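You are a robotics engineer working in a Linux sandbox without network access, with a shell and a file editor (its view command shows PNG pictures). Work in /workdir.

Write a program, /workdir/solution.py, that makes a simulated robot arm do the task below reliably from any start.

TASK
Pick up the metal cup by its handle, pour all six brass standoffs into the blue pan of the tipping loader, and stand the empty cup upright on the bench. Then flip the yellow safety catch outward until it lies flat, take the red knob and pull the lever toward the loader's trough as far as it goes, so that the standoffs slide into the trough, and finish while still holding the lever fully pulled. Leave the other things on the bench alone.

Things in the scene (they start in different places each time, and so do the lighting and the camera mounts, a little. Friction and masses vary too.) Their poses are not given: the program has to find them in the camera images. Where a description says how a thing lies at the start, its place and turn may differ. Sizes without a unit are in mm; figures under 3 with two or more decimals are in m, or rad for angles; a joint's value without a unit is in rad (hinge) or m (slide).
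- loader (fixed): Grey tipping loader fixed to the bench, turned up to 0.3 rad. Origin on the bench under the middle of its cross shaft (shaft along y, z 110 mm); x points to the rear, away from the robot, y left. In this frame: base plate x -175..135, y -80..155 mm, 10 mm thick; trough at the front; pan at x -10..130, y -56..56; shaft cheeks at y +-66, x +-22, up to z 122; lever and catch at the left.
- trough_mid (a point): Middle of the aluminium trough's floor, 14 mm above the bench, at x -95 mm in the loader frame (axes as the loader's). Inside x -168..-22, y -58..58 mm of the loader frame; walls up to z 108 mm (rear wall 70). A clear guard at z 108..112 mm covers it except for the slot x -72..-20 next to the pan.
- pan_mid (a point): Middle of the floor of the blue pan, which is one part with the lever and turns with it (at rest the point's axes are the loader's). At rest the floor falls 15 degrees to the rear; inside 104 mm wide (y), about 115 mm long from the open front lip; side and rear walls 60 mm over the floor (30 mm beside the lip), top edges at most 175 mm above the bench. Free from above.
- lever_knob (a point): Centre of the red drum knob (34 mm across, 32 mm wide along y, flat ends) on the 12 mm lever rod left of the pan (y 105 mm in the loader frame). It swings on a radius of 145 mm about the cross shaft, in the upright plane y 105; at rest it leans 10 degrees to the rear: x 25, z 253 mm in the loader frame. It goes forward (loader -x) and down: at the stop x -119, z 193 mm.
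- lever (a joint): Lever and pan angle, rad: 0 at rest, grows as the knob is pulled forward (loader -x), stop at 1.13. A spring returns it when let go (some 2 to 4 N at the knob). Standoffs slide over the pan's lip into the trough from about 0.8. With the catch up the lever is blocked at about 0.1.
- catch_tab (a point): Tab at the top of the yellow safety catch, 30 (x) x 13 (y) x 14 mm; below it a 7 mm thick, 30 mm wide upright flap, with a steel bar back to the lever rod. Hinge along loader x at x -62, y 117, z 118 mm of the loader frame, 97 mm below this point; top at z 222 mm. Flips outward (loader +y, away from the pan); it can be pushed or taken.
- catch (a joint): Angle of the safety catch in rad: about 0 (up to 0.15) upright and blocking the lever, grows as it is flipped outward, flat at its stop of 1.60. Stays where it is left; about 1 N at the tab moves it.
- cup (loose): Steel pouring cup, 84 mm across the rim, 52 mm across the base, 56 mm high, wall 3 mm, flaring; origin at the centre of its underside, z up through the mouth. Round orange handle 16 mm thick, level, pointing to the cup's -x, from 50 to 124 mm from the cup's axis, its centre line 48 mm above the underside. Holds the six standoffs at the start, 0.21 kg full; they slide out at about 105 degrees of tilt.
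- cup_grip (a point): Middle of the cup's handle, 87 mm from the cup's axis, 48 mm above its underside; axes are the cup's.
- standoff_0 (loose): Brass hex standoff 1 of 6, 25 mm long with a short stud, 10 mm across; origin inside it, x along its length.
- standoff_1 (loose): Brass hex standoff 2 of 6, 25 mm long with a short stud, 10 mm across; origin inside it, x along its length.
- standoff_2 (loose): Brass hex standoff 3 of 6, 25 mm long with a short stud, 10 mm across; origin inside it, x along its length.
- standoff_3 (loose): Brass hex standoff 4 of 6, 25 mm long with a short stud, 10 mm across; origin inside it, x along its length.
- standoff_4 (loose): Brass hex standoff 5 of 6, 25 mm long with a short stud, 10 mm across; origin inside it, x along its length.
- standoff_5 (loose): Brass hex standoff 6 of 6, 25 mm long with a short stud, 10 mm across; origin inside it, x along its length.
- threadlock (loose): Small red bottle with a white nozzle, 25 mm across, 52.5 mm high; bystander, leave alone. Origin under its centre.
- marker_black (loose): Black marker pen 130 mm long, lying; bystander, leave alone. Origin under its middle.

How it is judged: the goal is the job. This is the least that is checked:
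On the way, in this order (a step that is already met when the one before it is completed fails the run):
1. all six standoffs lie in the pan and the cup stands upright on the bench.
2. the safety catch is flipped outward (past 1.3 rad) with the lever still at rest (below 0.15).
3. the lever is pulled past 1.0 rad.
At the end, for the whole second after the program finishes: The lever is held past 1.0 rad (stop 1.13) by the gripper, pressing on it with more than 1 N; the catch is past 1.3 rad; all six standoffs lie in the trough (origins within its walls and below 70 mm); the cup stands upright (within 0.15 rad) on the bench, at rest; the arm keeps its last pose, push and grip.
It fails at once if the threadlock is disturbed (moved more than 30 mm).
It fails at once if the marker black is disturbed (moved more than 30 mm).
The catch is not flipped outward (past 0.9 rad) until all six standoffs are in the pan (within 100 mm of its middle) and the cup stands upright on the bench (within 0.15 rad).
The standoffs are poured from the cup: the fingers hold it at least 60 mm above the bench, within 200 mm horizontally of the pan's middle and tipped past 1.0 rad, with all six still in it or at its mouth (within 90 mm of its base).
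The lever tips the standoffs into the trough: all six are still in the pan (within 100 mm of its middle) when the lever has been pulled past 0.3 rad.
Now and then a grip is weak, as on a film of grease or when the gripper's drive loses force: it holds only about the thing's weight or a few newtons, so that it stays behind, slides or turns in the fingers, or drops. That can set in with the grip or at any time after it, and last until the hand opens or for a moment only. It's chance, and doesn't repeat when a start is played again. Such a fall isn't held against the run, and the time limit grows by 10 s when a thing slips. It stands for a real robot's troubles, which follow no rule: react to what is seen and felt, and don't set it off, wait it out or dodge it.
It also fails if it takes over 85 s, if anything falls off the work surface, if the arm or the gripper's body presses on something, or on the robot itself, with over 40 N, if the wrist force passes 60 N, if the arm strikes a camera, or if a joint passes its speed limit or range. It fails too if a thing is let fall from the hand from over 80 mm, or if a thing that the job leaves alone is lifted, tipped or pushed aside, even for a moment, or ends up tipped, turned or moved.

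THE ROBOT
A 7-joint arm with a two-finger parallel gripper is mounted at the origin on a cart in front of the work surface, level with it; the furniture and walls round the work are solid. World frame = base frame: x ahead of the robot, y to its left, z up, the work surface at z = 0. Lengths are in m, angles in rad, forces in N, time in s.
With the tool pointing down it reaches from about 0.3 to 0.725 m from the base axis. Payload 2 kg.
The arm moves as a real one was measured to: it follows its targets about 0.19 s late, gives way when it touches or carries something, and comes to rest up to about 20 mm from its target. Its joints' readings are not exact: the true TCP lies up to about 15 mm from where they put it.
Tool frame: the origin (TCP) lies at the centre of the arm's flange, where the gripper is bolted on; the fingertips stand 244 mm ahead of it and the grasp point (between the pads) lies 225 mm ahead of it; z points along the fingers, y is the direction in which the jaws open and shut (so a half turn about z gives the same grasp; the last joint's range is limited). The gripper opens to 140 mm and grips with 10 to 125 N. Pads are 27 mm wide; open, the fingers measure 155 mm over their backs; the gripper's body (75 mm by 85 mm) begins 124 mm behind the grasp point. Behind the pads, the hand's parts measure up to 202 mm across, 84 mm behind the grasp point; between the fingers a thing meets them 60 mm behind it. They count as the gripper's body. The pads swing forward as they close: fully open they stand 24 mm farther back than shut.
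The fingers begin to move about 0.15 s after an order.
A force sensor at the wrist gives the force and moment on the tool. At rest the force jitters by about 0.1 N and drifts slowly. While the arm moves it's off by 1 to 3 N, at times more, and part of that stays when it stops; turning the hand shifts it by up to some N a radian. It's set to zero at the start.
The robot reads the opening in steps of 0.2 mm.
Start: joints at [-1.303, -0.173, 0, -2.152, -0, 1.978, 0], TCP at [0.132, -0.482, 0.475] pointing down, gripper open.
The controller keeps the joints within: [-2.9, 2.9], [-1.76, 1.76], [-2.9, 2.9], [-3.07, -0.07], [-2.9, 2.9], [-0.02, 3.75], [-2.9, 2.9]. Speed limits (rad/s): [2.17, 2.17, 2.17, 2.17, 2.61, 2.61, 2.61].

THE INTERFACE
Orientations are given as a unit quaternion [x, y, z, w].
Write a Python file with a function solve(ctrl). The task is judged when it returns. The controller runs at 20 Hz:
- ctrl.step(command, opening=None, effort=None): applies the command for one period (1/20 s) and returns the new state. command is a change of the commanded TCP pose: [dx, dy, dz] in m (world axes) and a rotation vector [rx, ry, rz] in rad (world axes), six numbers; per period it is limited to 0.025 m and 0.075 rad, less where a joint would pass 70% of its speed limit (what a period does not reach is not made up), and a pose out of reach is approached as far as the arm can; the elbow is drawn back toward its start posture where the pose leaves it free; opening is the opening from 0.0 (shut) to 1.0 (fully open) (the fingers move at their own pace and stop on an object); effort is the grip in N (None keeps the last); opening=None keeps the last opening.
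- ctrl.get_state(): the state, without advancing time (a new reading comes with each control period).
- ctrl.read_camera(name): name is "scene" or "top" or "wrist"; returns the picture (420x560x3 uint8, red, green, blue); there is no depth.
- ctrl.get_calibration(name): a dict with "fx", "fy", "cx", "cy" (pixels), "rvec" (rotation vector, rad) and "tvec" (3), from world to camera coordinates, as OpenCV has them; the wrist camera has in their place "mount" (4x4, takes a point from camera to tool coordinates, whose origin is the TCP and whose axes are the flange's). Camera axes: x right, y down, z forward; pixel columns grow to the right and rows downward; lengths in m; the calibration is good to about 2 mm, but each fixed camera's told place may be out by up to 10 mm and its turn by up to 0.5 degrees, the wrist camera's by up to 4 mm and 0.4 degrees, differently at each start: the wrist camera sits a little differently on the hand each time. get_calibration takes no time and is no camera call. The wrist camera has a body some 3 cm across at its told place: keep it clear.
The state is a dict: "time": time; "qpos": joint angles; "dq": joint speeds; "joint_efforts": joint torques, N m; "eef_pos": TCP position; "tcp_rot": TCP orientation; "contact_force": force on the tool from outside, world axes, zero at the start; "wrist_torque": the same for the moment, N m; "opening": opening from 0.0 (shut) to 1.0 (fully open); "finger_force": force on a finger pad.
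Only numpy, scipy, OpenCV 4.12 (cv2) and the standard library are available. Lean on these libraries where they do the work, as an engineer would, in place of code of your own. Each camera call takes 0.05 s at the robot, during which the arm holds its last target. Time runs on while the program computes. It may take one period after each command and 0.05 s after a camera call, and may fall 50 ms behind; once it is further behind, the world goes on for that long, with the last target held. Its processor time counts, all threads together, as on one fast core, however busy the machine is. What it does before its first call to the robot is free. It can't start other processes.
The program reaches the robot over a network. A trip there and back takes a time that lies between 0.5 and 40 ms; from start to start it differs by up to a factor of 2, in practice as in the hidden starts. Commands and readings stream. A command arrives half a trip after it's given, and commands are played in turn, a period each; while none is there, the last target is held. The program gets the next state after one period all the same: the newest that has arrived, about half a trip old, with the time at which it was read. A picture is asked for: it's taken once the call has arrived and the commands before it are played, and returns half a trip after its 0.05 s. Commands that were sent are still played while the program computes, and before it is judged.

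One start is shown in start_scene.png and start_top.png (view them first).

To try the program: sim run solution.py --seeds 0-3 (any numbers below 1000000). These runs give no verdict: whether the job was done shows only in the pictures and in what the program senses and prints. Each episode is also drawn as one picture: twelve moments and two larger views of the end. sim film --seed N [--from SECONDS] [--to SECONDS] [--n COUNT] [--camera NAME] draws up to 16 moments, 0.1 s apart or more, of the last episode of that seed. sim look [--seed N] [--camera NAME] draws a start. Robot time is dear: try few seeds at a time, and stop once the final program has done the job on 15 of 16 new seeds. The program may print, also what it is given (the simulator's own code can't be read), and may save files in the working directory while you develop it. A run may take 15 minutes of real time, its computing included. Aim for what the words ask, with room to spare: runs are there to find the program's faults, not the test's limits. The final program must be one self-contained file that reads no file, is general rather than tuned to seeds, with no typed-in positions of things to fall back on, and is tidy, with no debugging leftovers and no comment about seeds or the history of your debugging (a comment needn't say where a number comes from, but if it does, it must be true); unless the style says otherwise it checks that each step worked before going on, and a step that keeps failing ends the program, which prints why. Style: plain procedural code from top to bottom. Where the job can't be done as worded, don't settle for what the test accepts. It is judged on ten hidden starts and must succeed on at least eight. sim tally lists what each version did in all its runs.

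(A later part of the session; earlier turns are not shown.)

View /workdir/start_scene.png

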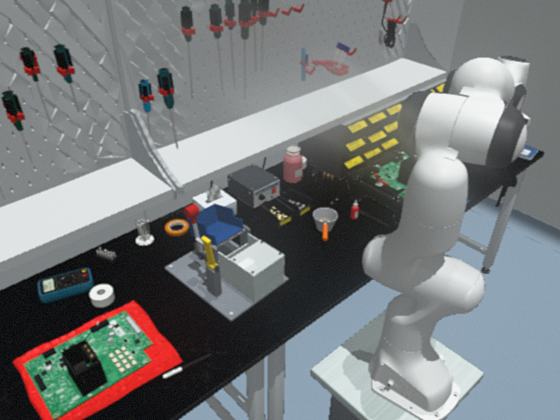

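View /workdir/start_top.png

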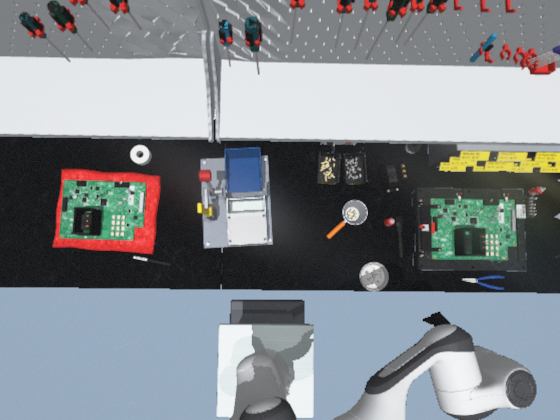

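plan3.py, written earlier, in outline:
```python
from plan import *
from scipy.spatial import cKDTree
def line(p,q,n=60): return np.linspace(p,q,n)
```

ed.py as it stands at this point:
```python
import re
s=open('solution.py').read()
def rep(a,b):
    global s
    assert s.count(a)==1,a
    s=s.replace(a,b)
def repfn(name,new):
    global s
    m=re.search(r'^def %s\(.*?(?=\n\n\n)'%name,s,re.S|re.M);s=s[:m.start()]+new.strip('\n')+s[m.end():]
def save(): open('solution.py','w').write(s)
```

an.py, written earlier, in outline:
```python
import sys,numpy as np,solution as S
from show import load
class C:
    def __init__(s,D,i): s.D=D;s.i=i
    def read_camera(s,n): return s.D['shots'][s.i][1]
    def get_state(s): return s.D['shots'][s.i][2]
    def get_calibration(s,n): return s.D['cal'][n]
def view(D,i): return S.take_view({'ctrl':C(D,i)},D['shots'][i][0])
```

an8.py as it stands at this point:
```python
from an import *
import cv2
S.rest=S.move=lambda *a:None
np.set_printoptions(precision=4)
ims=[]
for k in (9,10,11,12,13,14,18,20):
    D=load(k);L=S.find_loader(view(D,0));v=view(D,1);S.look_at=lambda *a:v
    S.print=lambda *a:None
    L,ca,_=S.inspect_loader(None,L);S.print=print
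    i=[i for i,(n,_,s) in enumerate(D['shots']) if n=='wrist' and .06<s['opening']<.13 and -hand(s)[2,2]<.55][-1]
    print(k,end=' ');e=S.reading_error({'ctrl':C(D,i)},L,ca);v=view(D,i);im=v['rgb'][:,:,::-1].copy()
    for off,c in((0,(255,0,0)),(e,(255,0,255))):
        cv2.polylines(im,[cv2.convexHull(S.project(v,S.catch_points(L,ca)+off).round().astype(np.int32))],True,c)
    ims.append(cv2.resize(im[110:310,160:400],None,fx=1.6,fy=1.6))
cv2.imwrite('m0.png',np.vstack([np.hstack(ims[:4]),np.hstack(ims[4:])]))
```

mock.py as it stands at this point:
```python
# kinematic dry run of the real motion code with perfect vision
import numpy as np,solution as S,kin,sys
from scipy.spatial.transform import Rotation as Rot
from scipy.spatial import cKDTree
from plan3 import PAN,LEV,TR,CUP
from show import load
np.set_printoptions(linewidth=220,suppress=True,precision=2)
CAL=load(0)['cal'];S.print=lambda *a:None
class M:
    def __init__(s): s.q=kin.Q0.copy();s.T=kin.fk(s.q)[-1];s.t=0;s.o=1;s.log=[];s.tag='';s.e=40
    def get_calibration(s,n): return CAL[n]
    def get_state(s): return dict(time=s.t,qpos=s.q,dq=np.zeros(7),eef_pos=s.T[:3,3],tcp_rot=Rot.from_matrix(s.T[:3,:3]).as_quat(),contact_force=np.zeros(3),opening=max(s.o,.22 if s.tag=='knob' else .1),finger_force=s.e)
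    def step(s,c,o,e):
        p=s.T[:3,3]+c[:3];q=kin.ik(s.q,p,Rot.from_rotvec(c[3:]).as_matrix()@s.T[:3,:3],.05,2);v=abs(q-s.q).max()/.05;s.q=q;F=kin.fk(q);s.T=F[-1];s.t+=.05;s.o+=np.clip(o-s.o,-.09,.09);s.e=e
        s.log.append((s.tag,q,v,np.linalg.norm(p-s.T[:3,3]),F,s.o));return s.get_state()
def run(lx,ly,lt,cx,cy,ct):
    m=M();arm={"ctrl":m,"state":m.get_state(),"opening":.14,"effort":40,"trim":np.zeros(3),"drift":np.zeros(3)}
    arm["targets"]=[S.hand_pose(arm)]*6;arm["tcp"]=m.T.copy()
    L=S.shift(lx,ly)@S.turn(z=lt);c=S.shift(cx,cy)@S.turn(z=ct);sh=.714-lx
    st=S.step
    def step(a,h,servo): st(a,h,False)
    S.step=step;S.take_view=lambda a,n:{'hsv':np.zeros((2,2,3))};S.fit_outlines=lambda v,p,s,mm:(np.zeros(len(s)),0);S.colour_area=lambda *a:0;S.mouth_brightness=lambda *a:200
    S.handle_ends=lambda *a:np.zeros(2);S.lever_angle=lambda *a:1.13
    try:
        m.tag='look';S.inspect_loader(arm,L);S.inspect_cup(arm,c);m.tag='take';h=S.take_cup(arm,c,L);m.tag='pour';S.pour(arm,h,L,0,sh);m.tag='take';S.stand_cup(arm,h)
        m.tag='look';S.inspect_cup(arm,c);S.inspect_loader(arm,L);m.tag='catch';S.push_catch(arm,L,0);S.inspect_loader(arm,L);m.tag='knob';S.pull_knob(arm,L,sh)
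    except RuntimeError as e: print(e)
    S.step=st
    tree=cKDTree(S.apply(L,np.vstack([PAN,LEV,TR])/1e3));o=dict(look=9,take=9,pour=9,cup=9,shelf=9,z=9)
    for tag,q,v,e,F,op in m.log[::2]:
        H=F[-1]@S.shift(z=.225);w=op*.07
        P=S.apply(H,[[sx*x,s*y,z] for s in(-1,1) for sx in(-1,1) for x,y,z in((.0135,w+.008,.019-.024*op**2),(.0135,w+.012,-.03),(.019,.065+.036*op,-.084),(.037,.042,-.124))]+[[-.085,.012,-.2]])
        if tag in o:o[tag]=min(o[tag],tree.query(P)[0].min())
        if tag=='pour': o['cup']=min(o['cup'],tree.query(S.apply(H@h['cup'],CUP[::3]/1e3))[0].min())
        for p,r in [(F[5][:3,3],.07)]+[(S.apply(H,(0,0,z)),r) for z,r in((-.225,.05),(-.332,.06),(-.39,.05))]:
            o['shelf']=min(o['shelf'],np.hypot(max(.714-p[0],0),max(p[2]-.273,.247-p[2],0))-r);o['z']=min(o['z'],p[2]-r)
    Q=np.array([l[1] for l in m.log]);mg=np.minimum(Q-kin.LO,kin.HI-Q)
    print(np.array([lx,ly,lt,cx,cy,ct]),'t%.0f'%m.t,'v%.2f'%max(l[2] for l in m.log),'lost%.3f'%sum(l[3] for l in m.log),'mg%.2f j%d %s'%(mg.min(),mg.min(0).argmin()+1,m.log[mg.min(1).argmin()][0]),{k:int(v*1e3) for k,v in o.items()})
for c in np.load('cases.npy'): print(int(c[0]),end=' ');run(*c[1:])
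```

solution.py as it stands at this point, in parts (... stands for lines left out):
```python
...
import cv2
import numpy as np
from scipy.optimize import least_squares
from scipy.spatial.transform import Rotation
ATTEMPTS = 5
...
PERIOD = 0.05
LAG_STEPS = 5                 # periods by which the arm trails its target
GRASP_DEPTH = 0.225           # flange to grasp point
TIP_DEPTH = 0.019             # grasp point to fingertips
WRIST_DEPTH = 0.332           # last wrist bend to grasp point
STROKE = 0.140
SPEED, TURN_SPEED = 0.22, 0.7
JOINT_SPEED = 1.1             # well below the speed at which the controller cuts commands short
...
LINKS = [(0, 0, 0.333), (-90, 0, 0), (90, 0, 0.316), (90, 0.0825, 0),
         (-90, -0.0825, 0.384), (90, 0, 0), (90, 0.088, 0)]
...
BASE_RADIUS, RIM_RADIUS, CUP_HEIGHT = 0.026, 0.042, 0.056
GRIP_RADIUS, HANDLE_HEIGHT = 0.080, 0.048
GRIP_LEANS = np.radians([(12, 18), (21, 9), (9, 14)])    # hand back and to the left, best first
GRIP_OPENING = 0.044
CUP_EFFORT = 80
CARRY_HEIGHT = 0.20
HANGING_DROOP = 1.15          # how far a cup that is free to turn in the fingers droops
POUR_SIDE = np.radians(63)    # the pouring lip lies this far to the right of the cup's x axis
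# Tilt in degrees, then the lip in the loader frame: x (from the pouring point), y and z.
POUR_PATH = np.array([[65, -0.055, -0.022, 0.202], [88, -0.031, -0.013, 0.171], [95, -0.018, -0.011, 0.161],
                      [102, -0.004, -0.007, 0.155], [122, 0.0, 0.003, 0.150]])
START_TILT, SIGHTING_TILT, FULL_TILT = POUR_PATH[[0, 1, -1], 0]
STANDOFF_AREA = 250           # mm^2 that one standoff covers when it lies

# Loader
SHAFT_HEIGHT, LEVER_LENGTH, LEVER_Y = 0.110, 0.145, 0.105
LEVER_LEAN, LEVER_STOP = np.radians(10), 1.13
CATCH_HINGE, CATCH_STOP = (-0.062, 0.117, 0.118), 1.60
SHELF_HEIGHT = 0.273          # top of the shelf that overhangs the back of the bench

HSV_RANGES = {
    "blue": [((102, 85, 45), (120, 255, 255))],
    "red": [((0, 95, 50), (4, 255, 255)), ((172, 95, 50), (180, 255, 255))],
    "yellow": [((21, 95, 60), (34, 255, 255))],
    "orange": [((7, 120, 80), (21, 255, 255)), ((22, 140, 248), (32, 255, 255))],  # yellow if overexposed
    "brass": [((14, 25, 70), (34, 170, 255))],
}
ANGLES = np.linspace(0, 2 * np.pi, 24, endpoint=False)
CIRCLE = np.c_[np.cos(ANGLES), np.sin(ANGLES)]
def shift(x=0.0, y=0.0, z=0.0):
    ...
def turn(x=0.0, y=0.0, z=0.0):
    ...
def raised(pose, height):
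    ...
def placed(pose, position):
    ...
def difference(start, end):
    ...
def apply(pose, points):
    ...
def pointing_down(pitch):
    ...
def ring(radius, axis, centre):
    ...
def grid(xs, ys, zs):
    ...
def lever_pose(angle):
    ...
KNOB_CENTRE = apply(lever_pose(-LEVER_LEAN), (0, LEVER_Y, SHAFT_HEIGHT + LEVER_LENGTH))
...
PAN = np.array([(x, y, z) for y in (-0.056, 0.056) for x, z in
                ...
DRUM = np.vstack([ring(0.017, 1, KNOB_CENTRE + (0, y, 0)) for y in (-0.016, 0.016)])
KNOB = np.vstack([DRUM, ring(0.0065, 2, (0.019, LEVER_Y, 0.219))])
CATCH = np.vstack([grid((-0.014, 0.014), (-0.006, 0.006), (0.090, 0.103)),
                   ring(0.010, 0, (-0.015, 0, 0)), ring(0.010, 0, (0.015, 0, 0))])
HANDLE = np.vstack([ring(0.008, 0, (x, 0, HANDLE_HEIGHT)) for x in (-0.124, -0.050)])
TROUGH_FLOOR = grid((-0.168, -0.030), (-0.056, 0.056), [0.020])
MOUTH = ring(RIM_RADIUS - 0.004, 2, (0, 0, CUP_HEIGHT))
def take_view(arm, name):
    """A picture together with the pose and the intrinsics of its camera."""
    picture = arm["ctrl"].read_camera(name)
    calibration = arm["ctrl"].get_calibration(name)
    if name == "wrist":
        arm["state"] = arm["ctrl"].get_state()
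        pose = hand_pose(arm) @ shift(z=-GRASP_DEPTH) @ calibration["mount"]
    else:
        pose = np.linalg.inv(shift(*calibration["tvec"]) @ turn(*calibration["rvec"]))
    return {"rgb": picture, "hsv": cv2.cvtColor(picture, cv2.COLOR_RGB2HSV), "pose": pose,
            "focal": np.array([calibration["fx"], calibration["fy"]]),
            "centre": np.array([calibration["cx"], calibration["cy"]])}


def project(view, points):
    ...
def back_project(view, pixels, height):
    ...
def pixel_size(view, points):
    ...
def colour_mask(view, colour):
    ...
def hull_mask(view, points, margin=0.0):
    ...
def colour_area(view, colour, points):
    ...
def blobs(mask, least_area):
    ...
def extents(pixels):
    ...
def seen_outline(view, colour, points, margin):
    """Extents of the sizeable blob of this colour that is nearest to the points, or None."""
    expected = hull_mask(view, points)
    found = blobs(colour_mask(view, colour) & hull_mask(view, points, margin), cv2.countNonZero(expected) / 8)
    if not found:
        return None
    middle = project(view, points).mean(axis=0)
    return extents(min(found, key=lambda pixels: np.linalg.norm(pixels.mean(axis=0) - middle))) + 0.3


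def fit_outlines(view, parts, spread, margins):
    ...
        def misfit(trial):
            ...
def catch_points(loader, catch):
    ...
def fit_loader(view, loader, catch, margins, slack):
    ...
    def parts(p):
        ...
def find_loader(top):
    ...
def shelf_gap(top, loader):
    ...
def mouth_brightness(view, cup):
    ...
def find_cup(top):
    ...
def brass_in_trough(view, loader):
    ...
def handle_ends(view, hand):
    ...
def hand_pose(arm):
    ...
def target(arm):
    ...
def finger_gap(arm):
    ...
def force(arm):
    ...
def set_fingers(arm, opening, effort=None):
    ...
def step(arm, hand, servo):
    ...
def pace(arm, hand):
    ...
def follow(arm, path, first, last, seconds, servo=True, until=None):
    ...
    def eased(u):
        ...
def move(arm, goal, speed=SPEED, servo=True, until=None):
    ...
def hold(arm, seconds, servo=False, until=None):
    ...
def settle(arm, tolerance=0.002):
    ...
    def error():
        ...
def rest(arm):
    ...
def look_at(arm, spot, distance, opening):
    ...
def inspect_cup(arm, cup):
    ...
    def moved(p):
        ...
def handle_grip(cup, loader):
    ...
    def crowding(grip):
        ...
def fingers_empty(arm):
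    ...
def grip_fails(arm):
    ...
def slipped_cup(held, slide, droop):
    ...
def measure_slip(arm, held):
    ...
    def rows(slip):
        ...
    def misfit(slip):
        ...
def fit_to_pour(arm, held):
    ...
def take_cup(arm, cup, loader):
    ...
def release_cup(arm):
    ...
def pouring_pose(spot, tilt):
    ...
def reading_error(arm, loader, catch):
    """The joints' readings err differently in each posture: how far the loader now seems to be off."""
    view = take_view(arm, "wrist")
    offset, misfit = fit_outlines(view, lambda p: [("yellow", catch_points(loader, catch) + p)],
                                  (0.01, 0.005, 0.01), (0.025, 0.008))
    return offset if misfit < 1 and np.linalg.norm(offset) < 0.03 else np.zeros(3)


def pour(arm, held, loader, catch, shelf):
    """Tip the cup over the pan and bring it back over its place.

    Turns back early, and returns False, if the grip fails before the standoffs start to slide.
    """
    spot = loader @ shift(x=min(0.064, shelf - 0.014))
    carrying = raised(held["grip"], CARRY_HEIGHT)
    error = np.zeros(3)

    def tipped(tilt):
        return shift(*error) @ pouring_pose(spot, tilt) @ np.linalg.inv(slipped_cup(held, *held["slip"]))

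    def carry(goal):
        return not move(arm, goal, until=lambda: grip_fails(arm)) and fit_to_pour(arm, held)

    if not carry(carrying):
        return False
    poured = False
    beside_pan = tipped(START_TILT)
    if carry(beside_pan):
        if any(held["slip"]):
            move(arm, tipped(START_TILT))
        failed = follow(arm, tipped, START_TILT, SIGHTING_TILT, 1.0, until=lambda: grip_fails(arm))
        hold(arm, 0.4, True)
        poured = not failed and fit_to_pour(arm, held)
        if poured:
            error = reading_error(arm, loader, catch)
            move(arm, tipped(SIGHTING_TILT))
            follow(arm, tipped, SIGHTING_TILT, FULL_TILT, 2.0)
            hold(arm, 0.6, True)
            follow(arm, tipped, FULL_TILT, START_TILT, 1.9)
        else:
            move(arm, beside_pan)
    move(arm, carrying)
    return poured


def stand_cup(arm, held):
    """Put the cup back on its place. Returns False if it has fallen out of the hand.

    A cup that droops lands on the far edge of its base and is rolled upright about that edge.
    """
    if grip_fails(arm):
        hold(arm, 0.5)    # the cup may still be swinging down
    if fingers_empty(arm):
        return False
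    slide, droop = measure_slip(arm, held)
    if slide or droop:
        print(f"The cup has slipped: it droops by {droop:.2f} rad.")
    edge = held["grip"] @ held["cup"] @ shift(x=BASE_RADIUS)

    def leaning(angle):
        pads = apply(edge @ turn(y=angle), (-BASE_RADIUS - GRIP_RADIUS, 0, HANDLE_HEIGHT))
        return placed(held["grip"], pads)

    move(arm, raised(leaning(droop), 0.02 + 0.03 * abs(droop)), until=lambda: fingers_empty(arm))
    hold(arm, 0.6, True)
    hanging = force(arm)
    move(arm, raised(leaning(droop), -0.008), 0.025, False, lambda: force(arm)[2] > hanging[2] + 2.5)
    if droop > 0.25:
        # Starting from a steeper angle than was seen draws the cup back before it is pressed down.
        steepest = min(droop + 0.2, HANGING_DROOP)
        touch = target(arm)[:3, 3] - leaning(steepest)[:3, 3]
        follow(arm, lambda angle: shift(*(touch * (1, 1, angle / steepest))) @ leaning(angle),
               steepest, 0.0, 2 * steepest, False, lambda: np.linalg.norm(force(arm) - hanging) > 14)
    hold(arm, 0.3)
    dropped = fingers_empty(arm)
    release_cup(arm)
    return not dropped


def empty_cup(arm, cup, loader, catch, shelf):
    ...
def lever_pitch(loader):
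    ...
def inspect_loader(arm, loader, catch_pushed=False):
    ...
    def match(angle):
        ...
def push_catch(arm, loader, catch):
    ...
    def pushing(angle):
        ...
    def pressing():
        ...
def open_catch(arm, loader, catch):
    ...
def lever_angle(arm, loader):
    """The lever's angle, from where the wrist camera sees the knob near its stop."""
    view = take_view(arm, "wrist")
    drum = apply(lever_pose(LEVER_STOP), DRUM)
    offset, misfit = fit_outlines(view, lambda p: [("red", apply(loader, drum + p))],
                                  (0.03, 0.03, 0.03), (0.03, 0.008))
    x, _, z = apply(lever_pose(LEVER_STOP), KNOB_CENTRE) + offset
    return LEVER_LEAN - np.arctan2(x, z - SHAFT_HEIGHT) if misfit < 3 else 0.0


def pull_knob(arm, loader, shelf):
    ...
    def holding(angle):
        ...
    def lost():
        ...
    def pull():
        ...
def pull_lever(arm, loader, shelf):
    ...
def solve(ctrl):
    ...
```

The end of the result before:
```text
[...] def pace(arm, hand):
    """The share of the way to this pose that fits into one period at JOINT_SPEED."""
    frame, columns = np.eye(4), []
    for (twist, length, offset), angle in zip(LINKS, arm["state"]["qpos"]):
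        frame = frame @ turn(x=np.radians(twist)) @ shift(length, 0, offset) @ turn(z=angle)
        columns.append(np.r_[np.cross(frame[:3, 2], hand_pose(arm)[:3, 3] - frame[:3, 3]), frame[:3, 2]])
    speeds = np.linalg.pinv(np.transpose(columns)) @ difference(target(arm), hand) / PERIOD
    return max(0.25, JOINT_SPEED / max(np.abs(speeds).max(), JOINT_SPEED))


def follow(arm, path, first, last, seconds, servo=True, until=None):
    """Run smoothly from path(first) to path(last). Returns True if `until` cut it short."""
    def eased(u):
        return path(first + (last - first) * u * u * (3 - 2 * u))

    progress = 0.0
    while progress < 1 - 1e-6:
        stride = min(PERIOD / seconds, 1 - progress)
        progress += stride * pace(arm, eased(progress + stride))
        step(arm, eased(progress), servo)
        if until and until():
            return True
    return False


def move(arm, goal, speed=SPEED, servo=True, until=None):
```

```bash
cd /workdir; cat > plan6.py <<'E'
import numpy as np,solution as S
from scipy.spatial import cKDTree
from plan3 import PAN,LEV,TR,CUP,HAND
np.set_printoptions(linewidth=200,suppress=True,precision=0)
u,n=np.array([np.cos(.262),0,-np.sin(.262)]),np.array([np.sin(.262),0,np.cos(.262)]);o=np.array([-5.5,0,123])
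def face(ss,ys,hs): return np.array([o+s*u+h*n+(0,y,0) for s in ss for y in ys for h in hs])
r=lambda a,b:np.linspace(a,b,int((b-a)/2)+1)
wall=lambda ys:np.vstack([face(r(0,34),ys,r(0,30)),face(r(34,120),ys,r(0,60))])
parts=dict(left=wall((52,56)),right=wall((-52,-56)),floor=face(r(0,116),r(-52,52),[0]),rear=face([116],r(-52,52),r(0,60)),lever=LEV,trough=TR)
T={k:cKDTree(v) for k,v in parts.items()};ALL=cKDTree(np.vstack(list(parts.values())))
def chk(path,gap,tilts):
    S.POUR_PATH=np.array(path);x=min(.064,gap-.014);print('gap',gap,'tilt lip |',*T,'| shelf hand-loader hand-shelf')
    for t in tilts:
        K=S.pouring_pose(S.shift(x),t);P=S.apply(K,CUP/1e3)*1e3
        Hs=[S.apply(K@S.shift(-.08,0,.048)@S.turn(x=-l)@S.pointing_down(b),HAND/1e3)*1e3 for b,l in S.GRIP_LEANS];H=np.vstack(Hs)
        def sh(Q): return min(np.hypot(np.maximum(gap*1e3-W[:,0],0),np.maximum(np.maximum(W[:,2]-273,247-W[:,2]),0)).min() for W in (S.apply(S.turn(z=a),Q) for a in(-.3,0,.3)))
        print('%4d'%t,S.apply(K@S.turn(z=-S.POUR_SIDE),(.042,0,.056))*1e3,np.array([tr.query(P)[0].min() for tr in T.values()]),np.array([sh(P),ALL.query(H)[0].min(),sh(H)]))
if __name__=='__main__':
  old=S.POUR_PATH.copy();chk(old,.2,[65,75,88,95,102,122]);chk(old,.062,[65,75,88,95,102,122])
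  new=[[65,-.055,-.022,.202],[74,-.040,-.029,.168],[82,-.020,-.026,.141],[92,-.014,-.019,.134],[105,-.012,-.012,.133],[122,-.008,-.002,.138]]
  for g in(.2,.062): chk(new,g,[65,68,71,74,78,82,87,92,98,105,113,122])
E
python3 plan6.py
```

```text
gap 0.2 tilt lip | left right floor rear lever trough | shelf hand-loader hand-shelf
  65 [  9. -22. 202.] [ 34.  49.  71. 104.  32.  77.] [149.  73. 218.]
  75 [ 19. -18. 189.] [26. 40. 68. 88. 35. 72.] [139.  72. 192.]
  88 [ 33. -13. 171.] [16. 39. 55. 67. 44. 68.] [128.  76. 151.]
  95 [ 46. -11. 161.] [13. 40. 49. 50. 50. 67.] [117.  67. 124.]
 102 [ 60.  -7. 155.] [15. 43. 46. 35. 56. 71.] [106.  50. 104.]
 122 [ 64.   3. 150.] [24. 40. 42. 28. 64. 73.] [105.  24. 106.]
gap 0.062 tilt lip | left right floor rear lever trough | shelf hand-loader hand-shelf
  65 [ -7. -22. 202.] [ 44.  56.  70. 116.  34.  77.] [ 27.  80. 101.]
  75 [  3. -18. 189.] [ 34.  45.  66. 101.  36.  72.] [19. 82. 79.]
  88 [ 17. -13. 171.] [22. 40. 51. 80. 44. 66.] [14. 83. 44.]
  95 [ 30. -11. 161.] [15. 40. 44. 64. 50. 62.] [11. 77. 22.]
 102 [ 44.  -7. 155.] [13. 42. 42. 49. 55. 64.] [12. 59.  0.]
 122 [ 48.   3. 150.] [22. 41. 38. 41. 62. 62.] [11. 30.  0.]
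gap 0.2 tilt lip | left right floor rear lever trough | shelf hand-loader hand-shelf
  65 [  9. -22. 202.] [ 34.  49.  71. 104.  32.  77.] [149.  73. 218.]
  68 [ 14. -24. 191.] [27. 38. 64. 93. 36. 70.] [145.  73. 205.]
  71 [ 19. -27. 179.] [22. 29. 57. 82. 42. 64.] [141.  75. 192.]
  74 [ 24. -29. 168.] [21. 24. 50. 72. 49. 59.] [137.  78. 180.]
  78 [ 34. -27. 154.] [19. 25. 39. 57. 55. 52.] [130.  78. 159.]
  82 [ 44. -26. 141.] [18. 26. 29. 42. 62. 46.] [125.  61. 137.]
  87 [ 47. -22. 138.] [17. 30. 26. 38. 64. 46.] [124.  55. 126.]
  92 [ 50. -19. 134.] [16. 32. 24. 34. 65. 47.] [122.  48. 117.]
  98 [ 51. -16. 134.] [15. 32. 23. 33. 66. 51.] [121.  44. 112.]
 105 [ 52. -12. 133.] [14. 32. 23. 32. 67. 54.] [120.  39. 109.]
 113 [ 54.  -7. 135.] [14. 32. 26. 30. 68. 56.] [117.  33. 110.]
 122 [ 56.  -2. 138.] [19. 32. 29. 29. 70. 58.] [116.  22. 117.]
gap 0.062 tilt lip | left right floor rear lever trough | shelf hand-loader hand-shelf
  65 [ -7. -22. 202.] [ 44.  56.  70. 116.  34.  77.] [ 27.  80. 101.]
  68 [ -2. -24. 191.] [ 36.  45.  62. 106.  38.  70.] [25. 80. 89.]
  71 [  3. -27. 179.] [29. 35. 54. 96. 44. 64.] [24. 82. 80.]
  74 [  8. -29. 168.] [24. 27. 46. 86. 50. 59.] [24. 86. 64.]
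  78 [ 18. -27. 154.] [18. 25. 35. 71. 55. 51.] [25. 86. 44.]
  82 [ 28. -26. 141.] [17. 26. 25. 57. 60. 44.] [30. 69. 29.]
  87 [ 31. -22. 138.] [17. 30. 22. 54. 62. 43.] [31. 64. 19.]
  92 [ 34. -19. 134.] [16. 32. 19. 50. 63. 42.] [33. 58. 11.]
  98 [ 35. -16. 134.] [15. 32. 19. 48. 63. 42.] [33. 54.  0.]
 105 [ 36. -12. 133.] [14. 31. 19. 47. 63. 42.] [35. 47.  0.]
 113 [ 38.  -7. 135.] [14. 31. 22. 46. 64. 45.] [31. 39.  3.]
 122 [ 40.  -2. 138.] [18. 30. 25. 44. 65. 47.] [26. 29.  9.]
```

```bash
cd /workdir; cp solution.py v17.py; cp solution_dev.py v17_dev.py; cp solution_dev.py solution.py; python3 - <<'E'
from ed import *
import ed,re
a=ed.s.index('# Tilt in degrees, then the lip');b=ed.s.index('STANDOFF_AREA =')
ed.s=ed.s[:a]+'''# Tilt in degrees, then the lip in the loader frame: x (from the pouring point), y and z.
# The cup dips between the pan's walls before the standoffs slide, and comes back above the walls.
POUR_PATH = np.array([[65, -0.045, -0.022, 0.202], [73, -0.030, -0.030, 0.168], [82, -0.008, -0.028, 0.141],
                      [92, -0.002, -0.020, 0.137], [107, 0.0, -0.012, 0.137], [122, 0.004, 0.0, 0.150]])
RETURN_PATH = np.array([POUR_PATH[0], [88, -0.023, -0.015, 0.171], [102, 0.002, -0.009, 0.155],
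                        POUR_PATH[-1]])
START_TILT, DIPPED_TILT, FULL_TILT = POUR_PATH[[0, 2, -1], 0]
'''+ed.s[b:]
rep('''    return {"rgb": picture, "hsv": cv2.cvtColor(picture, cv2.COLOR_RGB2HSV), "pose": pose,
''','''    return {"rgb": picture, "hsv": cv2.cvtColor(picture, cv2.COLOR_RGB2HSV), "pose": pose,
            "hidden": np.zeros(picture.shape[:2], np.uint8),
''')
rep('''    """Extents of the sizeable blob of this colour that is nearest to the points, or None."""
    expected = hull_mask(view, points)
    found = blobs(colour_mask(view, colour) & hull_mask(view, points, margin), cv2.countNonZero(expected) / 8)
''','''    """Extents of the sizeable blob of this colour that is nearest to the points, or None.

    Where view["hidden"] marks something in front, the part is taken to be as expected.
    """
    expected = hull_mask(view, points)
    mask = (colour_mask(view, colour) & hull_mask(view, points, margin)) | (expected & view["hidden"])
    found = blobs(mask, cv2.countNonZero(expected) / 8)
''')
repfn('pouring_pose','''
def pouring_pose(spot, path, tilt):
    """The cup, tipped to the robot's right by `tilt` degrees, with its lip on the path."""
    lip = [np.interp(tilt, path[:, 0], path[:, i]) for i in (1, 2, 3)]
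    return (shift(*apply(spot, lip)) @ turn(z=-np.pi / 2) @ turn(y=np.radians(tilt))
            @ shift(-RIM_RADIUS, 0, -CUP_HEIGHT) @ turn(z=POUR_SIDE))
''')
rep('''    view = take_view(arm, "wrist")
    offset, misfit = fit_outlines(view, lambda p: [("yellow", catch_points(loader, catch) + p)],
                                  (0.01, 0.005, 0.01), (0.025, 0.008))
''','''    view = take_view(arm, "wrist")
    solid = cv2.morphologyEx(colour_mask(view, "orange"), cv2.MORPH_OPEN, np.ones((5, 5), np.uint8))
    view["hidden"] = cv2.dilate(solid, np.ones((3, 3), np.uint8))
    offset, misfit = fit_outlines(view, lambda p: [("yellow", catch_points(loader, catch) + p)],
                                  (0.01, 0.005, 0.01), (0.025, 0.015, 0.008, 0.008))
''')
a=ed.s.index('    spot = loader @ shift(x=min(0.064');b=ed.s.index('def stand_cup')
ed.s=ed.s[:a]+'''    spot = loader @ shift(x=min(0.052, shelf - 0.022))
    carrying = raised(held["grip"], CARRY_HEIGHT)
    error = np.zeros(3)

    def tipped(tilt, path=POUR_PATH):
        cup = shift(*error) @ pouring_pose(spot, path, tilt)
        return cup @ np.linalg.inv(slipped_cup(held, *held["slip"]))

    def carry(goal):
        return not move(arm, goal, until=lambda: grip_fails(arm)) and fit_to_pour(arm, held)

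    if not carry(carrying):
        return False
    poured = False
    if carry(tipped(START_TILT)):
        settle(arm, 0.004)
        error = reading_error(arm, loader, catch)
        over_pan = tipped(START_TILT)
        move(arm, over_pan)
        failed = follow(arm, tipped, START_TILT, DIPPED_TILT, 1.5, until=lambda: grip_fails(arm))
        poured = not failed and fit_to_pour(arm, held)
        if poured:
            move(arm, tipped(DIPPED_TILT))
            follow(arm, tipped, DIPPED_TILT, FULL_TILT, 2.4)
            hold(arm, 0.6, True)
            follow(arm, lambda tilt: tipped(tilt, RETURN_PATH), FULL_TILT, START_TILT, 1.9)
        else:
            move(arm, over_pan, 0.1)
    move(arm, carrying)
    return poured


'''+ed.s[b:]
save()
E
cp solution.py solution_dev.py
cat > an8.py <<'E'
from an import *
import cv2,time
S.rest=S.move=lambda *a:None
np.set_printoptions(precision=4)
ims=[]
for k in map(int,sys.argv[1:]):
    D=load(k);L=S.find_loader(view(D,0));v=view(D,1);S.look_at=lambda *a:v
    S.print=lambda *a:None
    L,ca,_=S.inspect_loader(None,L);S.print=print
    I=[i for i,(n,_,s) in enumerate(D['shots']) if n=='wrist' and .06<s['opening']<.13 and -hand(s)[2,2]<.85]
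    for i in (I[-3] if k<20 else I[-2],I[-1] if k<21 else I[-3]):
        print(k,'tilt %.0f'%np.degrees(np.arccos(-hand(D['shots'][i][2])[2,2])),end=' ');e=S.reading_error({'ctrl':C(D,i)},L,ca);v=view(D,i);im=v['rgb'][:,:,::-1].copy()
        for off,c in((0,(255,0,0)),(e,(255,0,255))):
            cv2.polylines(im,[cv2.convexHull(S.project(v,S.catch_points(L,ca)+off).round().astype(np.int32))],True,c)
        ims.append(cv2.resize(im[100:300,160:440],None,fx=1.6,fy=1.6))
cv2.imwrite('m0.png',np.vstack([np.hstack(ims[i:i+4]) for i in range(0,len(ims),4)]))
E
python3 an8.py 9 10 11 12 13 14 18 20
```

View /workdir/m0.png

```text
9 tilt 42 sight [-0.0031  0.     -0.0035] 0.47
9 tilt 65 sight [-0.0087 -0.0093 -0.0004] 1.11
10 tilt 42 sight [-0.0046 -0.0007 -0.009 ] 0.35
10 tilt 65 sight [-0.0092 -0.0113 -0.0052] 1.08
11 tilt 43 sight [-0.0068  0.0003 -0.005 ] 0.33
11 tilt 65 sight [-0.0107 -0.0074 -0.0054] 0.35
12 tilt 40 sight [-0.0053  0.0033 -0.0045] 0.61
12 tilt 64 sight [-0.0091 -0.0015 -0.0074] 0.47
13 tilt 41 sight [-0.0064  0.0038 -0.0019] 0.73
13 tilt 65 sight [-0.0119 -0.0024 -0.0033] 0.35
14 tilt 42 sight [-0.007  -0.0001 -0.0081] 0.29
14 tilt 66 sight [-0.0099 -0.0034 -0.0104] 0.4
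18 tilt 42 sight [ 0.0017  0.0013 -0.0071] 0.47
18 tilt 65 sight [-0.0046 -0.0077 -0.006 ] 0.64
20 tilt 41 sight [-0.0098  0.002  -0.0092] 1.1
20 tilt 65 sight [-0.0104 -0.0134 -0.0049] 1.02
```

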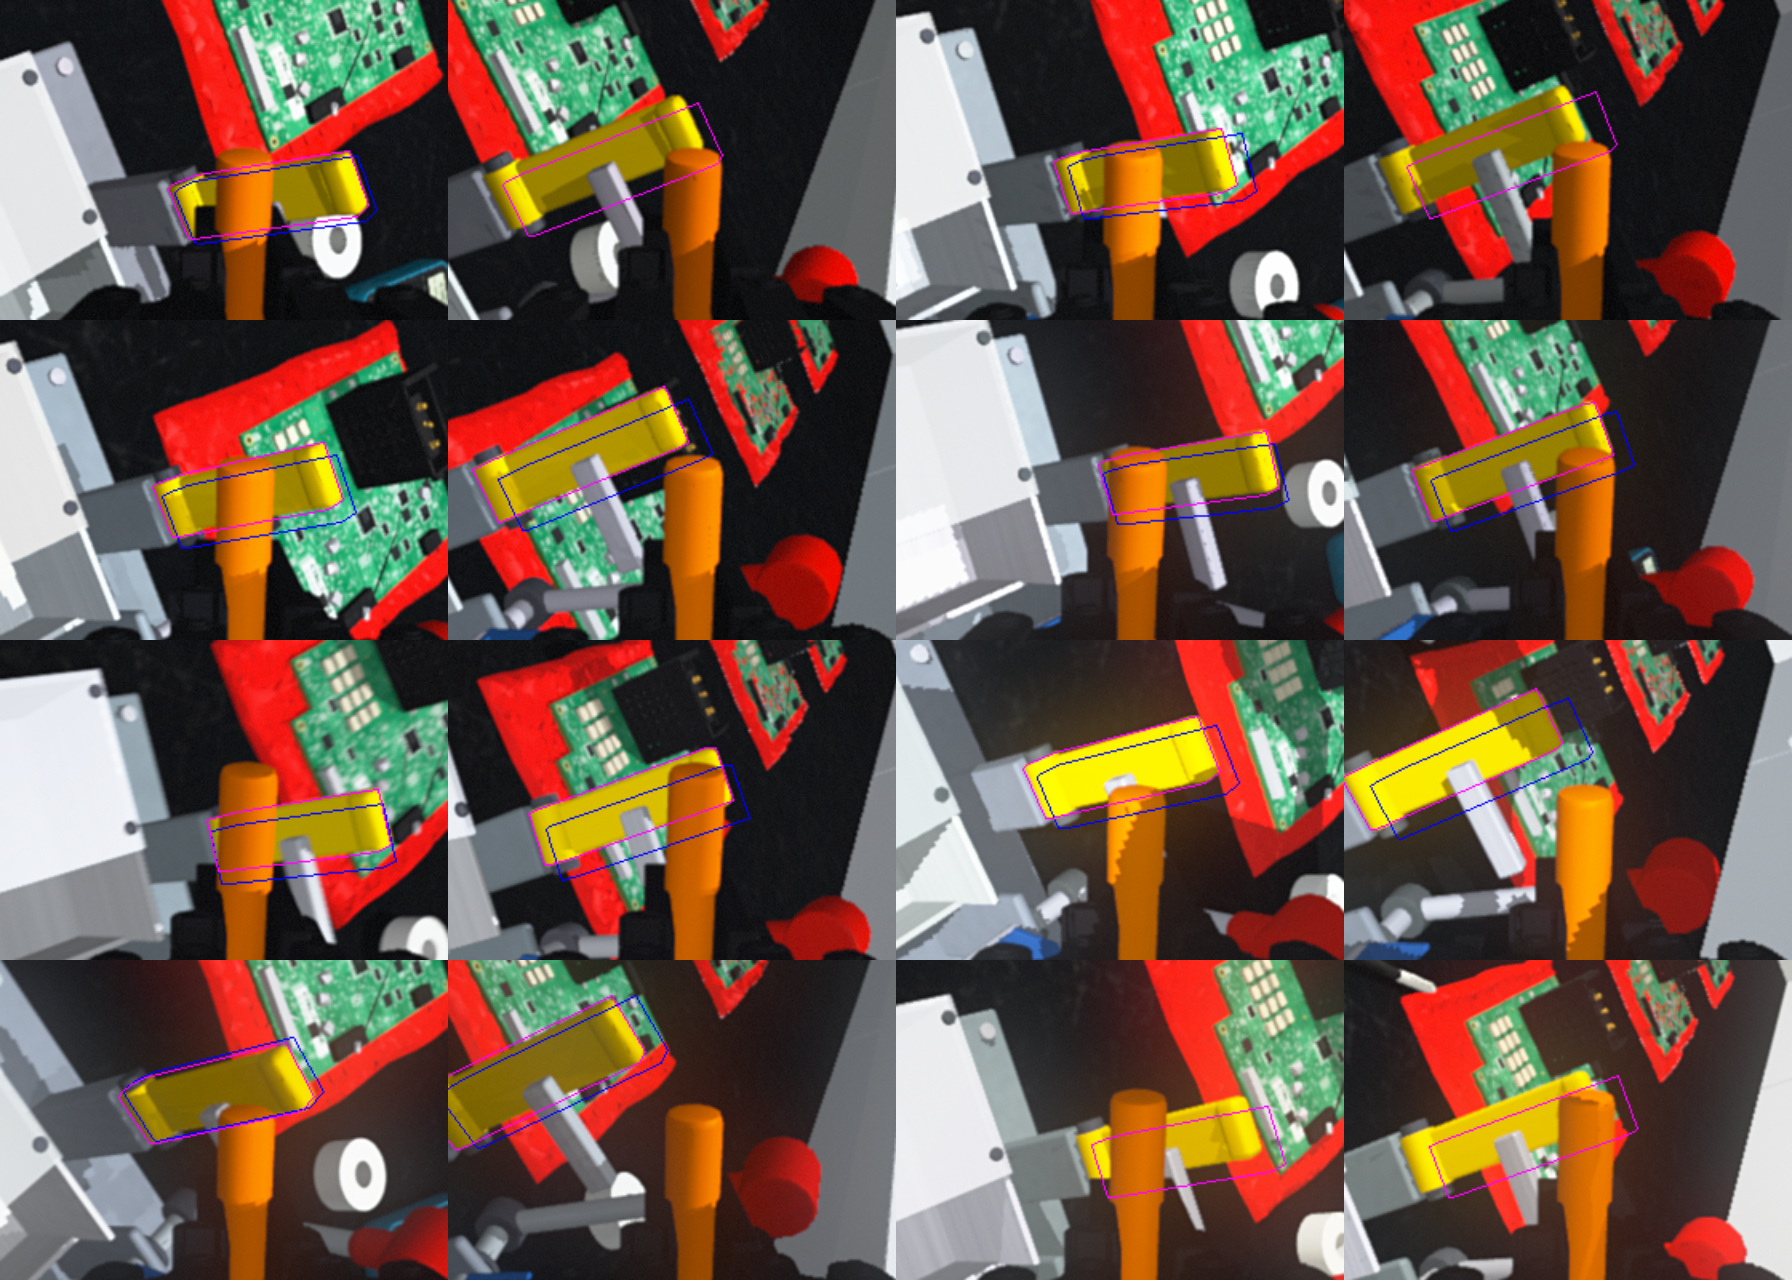

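```bash
cd /workdir; cp solution_dev.py solution.py; python3 - <<'E'
from ed import *
rep('''            "hidden": np.zeros(picture.shape[:2], np.uint8),
''','')
rep('''    """Extents of the sizeable blob of this colour that is nearest to the points, or None.

    Where view["hidden"] marks something in front, the part is taken to be as expected.
    """
    expected = hull_mask(view, points)
    mask = (colour_mask(view, colour) & hull_mask(view, points, margin)) | (expected & view["hidden"])
    found = blobs(mask, cv2.countNonZero(expected) / 8)
''','''    """Extents of the sizeable blob of this colour that is nearest to the points, or None."""
    expected = hull_mask(view, points)
    found = blobs(colour_mask(view, colour) & hull_mask(view, points, margin), cv2.countNonZero(expected) / 8)
''')
repfn('reading_error','''
def reading_error(arm, held, catch_model):
    """The joints' readings err differently in each posture: how far the catch now seems to be off.

    The handle crosses the catch in the picture, so the pieces on either side are taken together.
    """
    view = take_view(arm, "wrist")
    handle = hull_mask(view, apply(hand_pose(arm) @ slipped_cup(held, *held["slip"]), HANDLE))
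    pieces = blobs(colour_mask(view, "yellow") & hull_mask(view, catch_model, 0.02) & ~handle, 40)
    if not pieces:
        return np.zeros(3)
    outline, spread = extents(np.vstack(pieces)) + 0.3, (0.01, 0.005, 0.01)
    fit = least_squares(lambda p: np.r_[extents(project(view, catch_model + p)) - outline, p / spread],
                        np.zeros(3), loss="soft_l1", x_scale=spread)
    print("sight", fit.x.round(4), round(np.median(np.abs(fit.fun)), 2))  # DEV
    return fit.x if np.median(np.abs(fit.fun)) < 1 and np.linalg.norm(fit.x) < 0.025 else np.zeros(3)
''')
rep('error = reading_error(arm, loader, catch)','error = reading_error(arm, held, catch_points(loader, catch))')
save()
E
cp solution.py solution_dev.py
sed -i "s/e=S.reading_error({'ctrl':C(D,i)},L,ca)/e=S.reading_error({'ctrl':C(D,i)},HELD,S.catch_points(L,ca))/" an8.py an9.py
cat >> an.py <<'E'
HELD={'slip':(0,0),'cup':np.linalg.inv(S.shift(-S.GRIP_RADIUS,0,S.HANDLE_HEIGHT)@S.turn(x=-np.radians(18))@S.pointing_down(np.radians(12)))}
E
python3 an8.py 9 10 11 12 13 14 18 20; python3 mock.py > mock2.txt 2>&1; tail -3 mock2.txt
```

View /workdir/m0.png

```text
9 tilt 42 sight [-0.0031  0.     -0.0035] 0.35
9 tilt 65 sight [-0.0087 -0.0001 -0.0084] 0.72
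10 tilt 42 sight [-0.0045 -0.     -0.0099] 0.42
10 tilt 65 sight [-0.0094 -0.0008 -0.0141] 0.71
11 tilt 43 sight [-0.0068  0.0006 -0.0054] 0.38
11 tilt 65 sight [-0.0107 -0.0074 -0.0054] 0.38
12 tilt 40 sight [ 0.0469  0.1162 -0.0971] 2.33
12 tilt 64 sight [-0.0092  0.     -0.0086] 0.28
13 tilt 41 sight [ 0.0485  0.1202 -0.0961] 2.65
13 tilt 65 sight [-0.0119 -0.0024 -0.0033] 0.37
14 tilt 42 sight [-0.007   0.0007 -0.0087] 0.4
14 tilt 66 sight [-0.0099 -0.0034 -0.0104] 0.42
18 tilt 42 sight [ 0.0017  0.0014 -0.0071] 0.48
18 tilt 65 sight [-0.0046 -0.0077 -0.006 ] 0.6
20 tilt 41 sight [-0.0097  0.0021 -0.0093] 1.03
20 tilt 65 sight [-0.0095  0.0016 -0.0176] 0.95
    local = (points - view["pose"][:3, 3]) @ view["pose"][:3, :3]
                      ~~~~^^^^^^^^
KeyError: 'pose'
```

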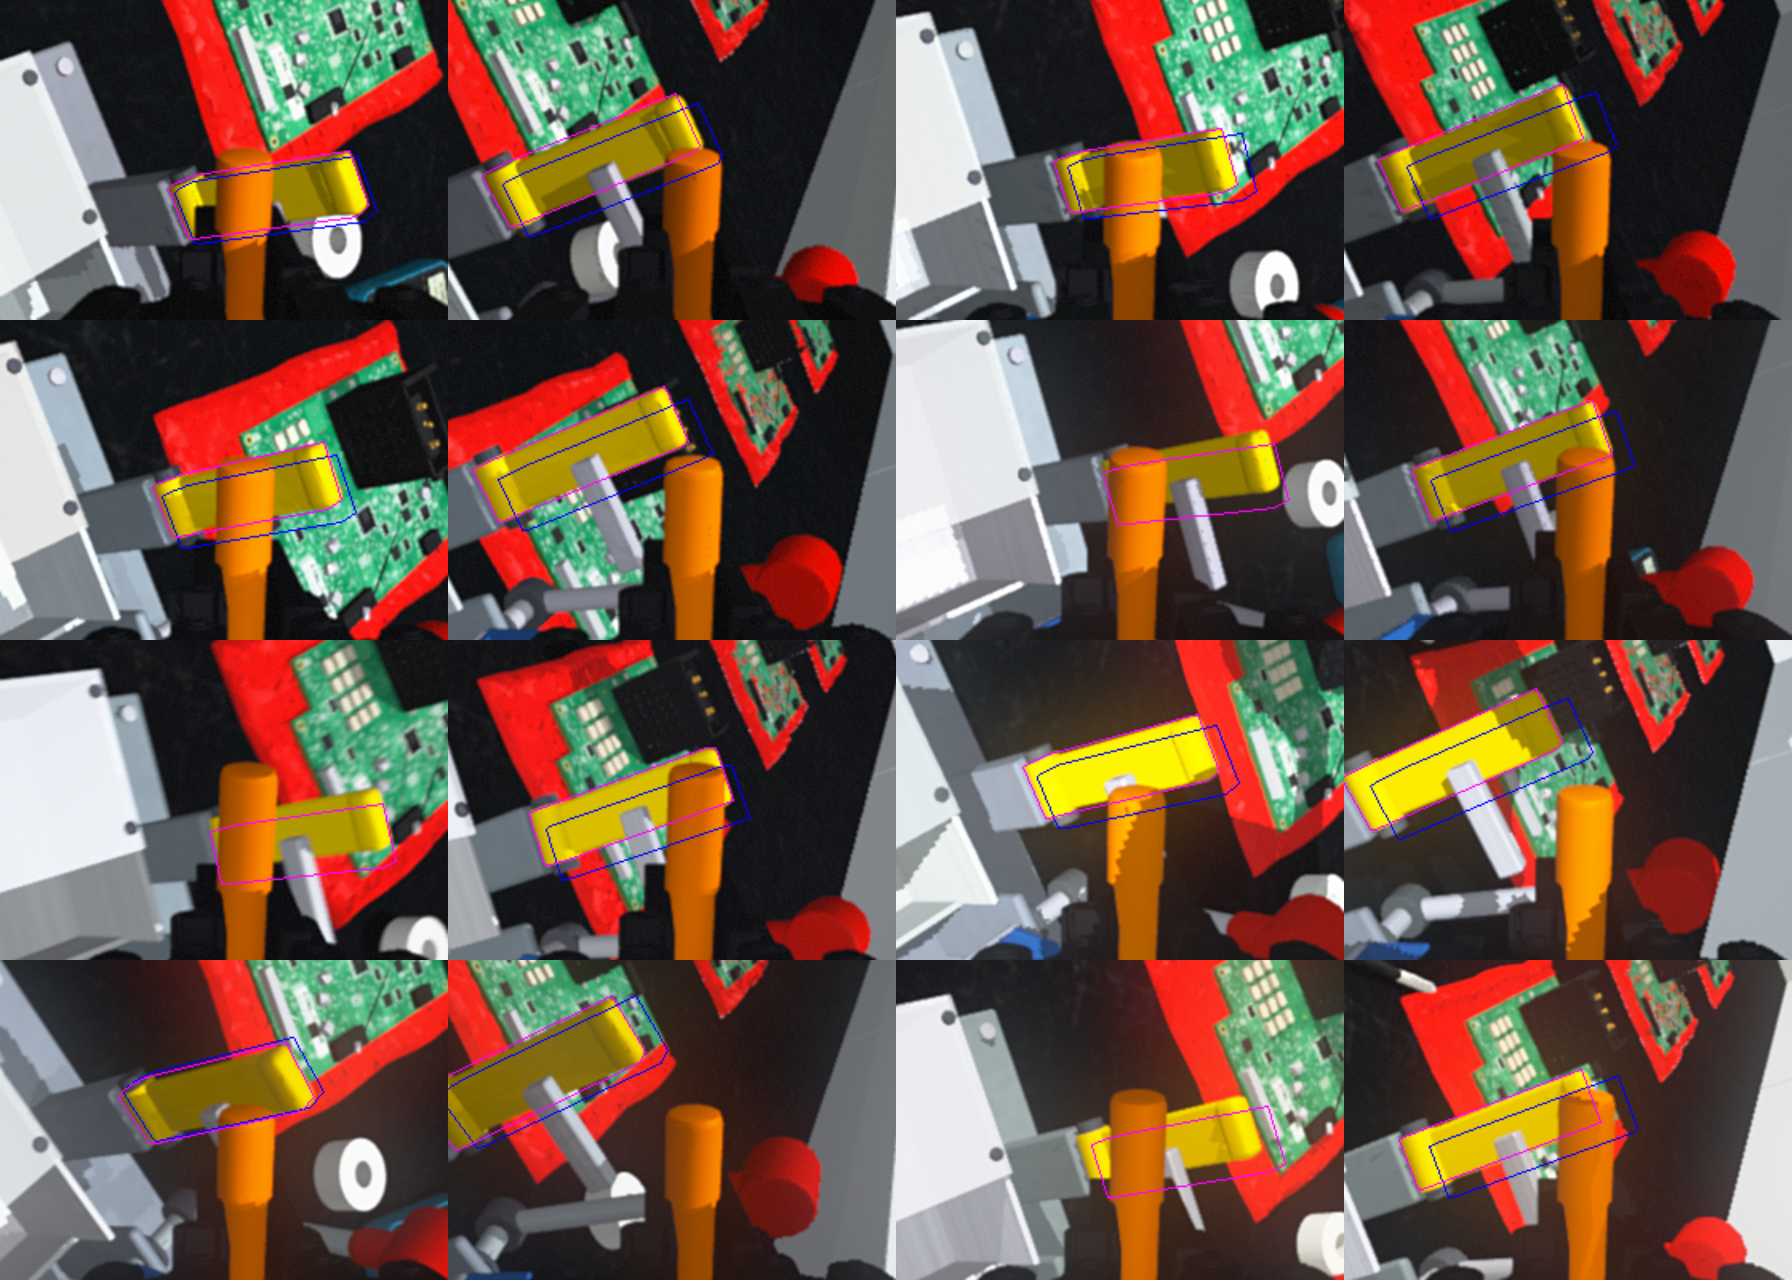

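```bash
cd /workdir; cp solution_dev.py solution.py; python3 - <<'E'
from ed import *
rep('''np.zeros(3), loss="soft_l1", x_scale=spread)
    print("sight", fit.x.round(4), round(np.median(np.abs(fit.fun)), 2))  # DEV
    return fit.x if np.median(np.abs(fit.fun)) < 1 and''','''np.zeros(3), loss="cauchy", x_scale=spread)
    print("sight", fit.x.round(4), round(np.median(np.abs(fit.fun)), 2))  # DEV
    return fit.x if np.median(np.abs(fit.fun)) < 1.5 and''')
rep('[[65, -0.045, -0.022, 0.202], [73, -0.030, -0.030, 0.168], [82, -0.008, -0.028, 0.141],','[[70, -0.043, -0.022, 0.197], [75, -0.030, -0.030, 0.168], [82, -0.008, -0.028, 0.141],')
save()
E
cp solution.py solution_dev.py; python3 an8.py 9 10 11 12 13 14 18 20
sed -i 's/S.handle_ends=lambda/S.reading_error=lambda *a:np.zeros(3);S.handle_ends=lambda/' mock.py; python3 mock.py > mock2.txt 2>&1
python3 - <<'E'
import re,numpy as np
for f in('mock.txt','mock2.txt'):
    L=[l for l in open(f) if '{' in l];d=[eval(l[l.index('{'):]) for l in L]
    print(f,len(L),{k:min(x[k] for x in d) for k in d[0]},'mg',min(float(re.search(r'mg(-?[\d.]+)',l)[1]) for l in L),'v',max(float(re.search(r' v([\d.]+)',l)[1]) for l in L),'lost',max(float(re.search(r'lost([\d.]+)',l)[1]) for l in L))
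E
sed -i 's/S.pouring_pose(S.shift(x),t)/S.pouring_pose(S.shift(x),np.array(path),t)/; s/min(.064,gap-.014)/min(.052,gap-.022)/' plan6.py; python3 -c "
from plan6 import *
for g in(.2,.062): chk(S.POUR_PATH,g,[70,72,75,78,82,87,92,100,107,114,122]);chk(S.RETURN_PATH,g,[79,88,95,102,112])"
```

```text
9 tilt 42 sight [-0.003   0.0001 -0.0036] 0.36
9 tilt 65 sight [-0.0087 -0.0033 -0.0056] 0.56
10 tilt 42 sight [-0.0044  0.0002 -0.0102] 0.43
10 tilt 65 sight [-0.0092 -0.0031 -0.0122] 0.4
11 tilt 43 sight [-0.0068  0.0007 -0.0055] 0.37
11 tilt 65 sight [-0.0106 -0.0072 -0.0055] 0.33
12 tilt 40 sight [ 0.0035  0.023  -0.0206] 1.3
12 tilt 64 sight [-0.0091  0.0002 -0.0088] 0.28
13 tilt 41 sight [ 0.0119  0.0453 -0.0351] 2.39
13 tilt 65 sight [-0.0118 -0.0022 -0.0034] 0.38
14 tilt 42 sight [-0.0069  0.0007 -0.0087] 0.42
14 tilt 66 sight [-0.0097 -0.0029 -0.0108] 0.43
18 tilt 42 sight [ 0.0018  0.0015 -0.0072] 0.44
18 tilt 65 sight [-0.0045 -0.0074 -0.0061] 0.65
20 tilt 41 sight [-0.0097  0.0023 -0.0096] 0.97
20 tilt 65 sight [-0.0094 -0.0024 -0.0143] 0.49
mock.txt 72 {'look': 31, 'take': 16, 'pour': 22, 'cup': 13, 'shelf': 44, 'z': 66} mg 0.1 v 1.33 lost 0.001
mock2.txt 72 {'look': 27, 'take': 16, 'pour': 23, 'cup': 12, 'shelf': 46, 'z': 66} mg 0.1 v 1.33 lost 0.001
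gap 0.2 tilt lip | left right floor rear lever trough | shelf hand-loader hand-shelf
  70 [  9. -22. 197.] [ 34.  45.  71. 101.  35.  77.] [149.  77. 210.]
  72 [ 14. -25. 185.] [27. 35. 63. 90. 40. 70.] [144.  77. 198.]
  75 [ 22. -30. 168.] [22. 23. 49. 74. 50. 60.] [138.  81. 180.]
  78 [ 31. -29. 156.] [21. 23. 40. 60. 55. 54.] [132.  81. 161.]
  82 [ 44. -28. 141.] [20. 24. 29. 42. 64. 48.] [125.  60. 137.]
  87 [ 47. -24. 139.] [19. 28. 28. 39. 64. 48.] [123.  56. 126.]
  92 [ 50. -20. 137.] [17. 31. 26. 35. 65. 50.] [120.  50. 117.]
 100 [ 51. -16. 137.] [15. 32. 27. 34. 67. 55.] [119.  45. 111.]
 107 [ 52. -12. 137.] [15. 32. 27. 33. 68. 56.] [118.  40. 108.]
 114 [ 54.  -6. 143.] [17. 35. 33. 33. 67. 61.] [114.  37. 109.]
 122 [ 56.  -0. 150.] [25. 40. 40. 34. 65. 67.] [111.  29. 113.]
gap 0.2 tilt lip | left right floor rear lever trough | shelf hand-loader hand-shelf
  79 [ 19. -19. 184.] [26. 38. 64. 85. 40. 72.] [140.  76. 186.]
  88 [ 29. -15. 171.] [19. 37. 54. 70. 46. 68.] [132.  79. 153.]
  95 [ 41. -12. 163.] [15. 40. 49. 55. 51. 68.] [121.  72. 128.]
 102 [ 54.  -9. 155.] [15. 41. 45. 40. 57. 70.] [111.  54. 109.]
 112 [ 55.  -5. 152.] [21. 41. 43. 37. 62. 69.] [110.  43. 106.]
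gap 0.062 tilt lip | left right floor rear lever trough | shelf hand-loader hand-shelf
  70 [ -3. -22. 197.] [ 41.  50.  70. 110.  36.  77.] [24. 85. 91.]
  72 [ -1. -21. 194.] [ 39.  48.  69. 107.  37.  76.] [22. 84. 86.]
  75 [  3. -20. 190.] [ 36.  45.  67. 102.  38.  74.] [20. 84. 80.]
  78 [  6. -19. 185.] [33. 42. 63. 97. 39. 73.] [18. 83. 68.]
  82 [ 10. -17. 180.] [29. 40. 58. 90. 41. 71.] [15. 83. 55.]
  87 [ 16. -15. 172.] [24. 38. 52. 82. 45. 67.] [14. 84. 45.]
  92 [ 24. -13. 166.] [19. 39. 48. 72. 49. 64.] [11. 85. 34.]
 100 [ 38. -10. 157.] [14. 40. 43. 55. 55. 63.] [11. 66.  7.]
 107 [ 42.  -7. 154.] [17. 41. 41. 49. 60. 62.] [14. 56.  0.]
 114 [ 43.  -4. 152.] [20. 40. 39. 47. 61. 61.] [13. 45.  0.]
 122 [ 44.  -0. 150.] [24. 38. 37. 45. 64. 59.] [13. 33.  0.]
gap 0.062 tilt lip | left right floor rear lever trough | shelf hand-loader hand-shelf
  79 [  7. -19. 184.] [32. 41. 62. 95. 40. 72.] [17. 83. 65.]
  88 [ 17. -15. 171.] [23. 38. 51. 80. 46. 66.] [13. 85. 43.]
  95 [ 30. -12. 163.] [17. 39. 46. 65. 51. 63.] [10. 79. 23.]
 102 [ 42.  -9. 155.] [14. 40. 42. 50. 57. 63.] [12. 61.  0.]
 112 [ 43.  -5. 152.] [19. 40. 40. 48. 61. 61.] [13. 48.  0.]
```

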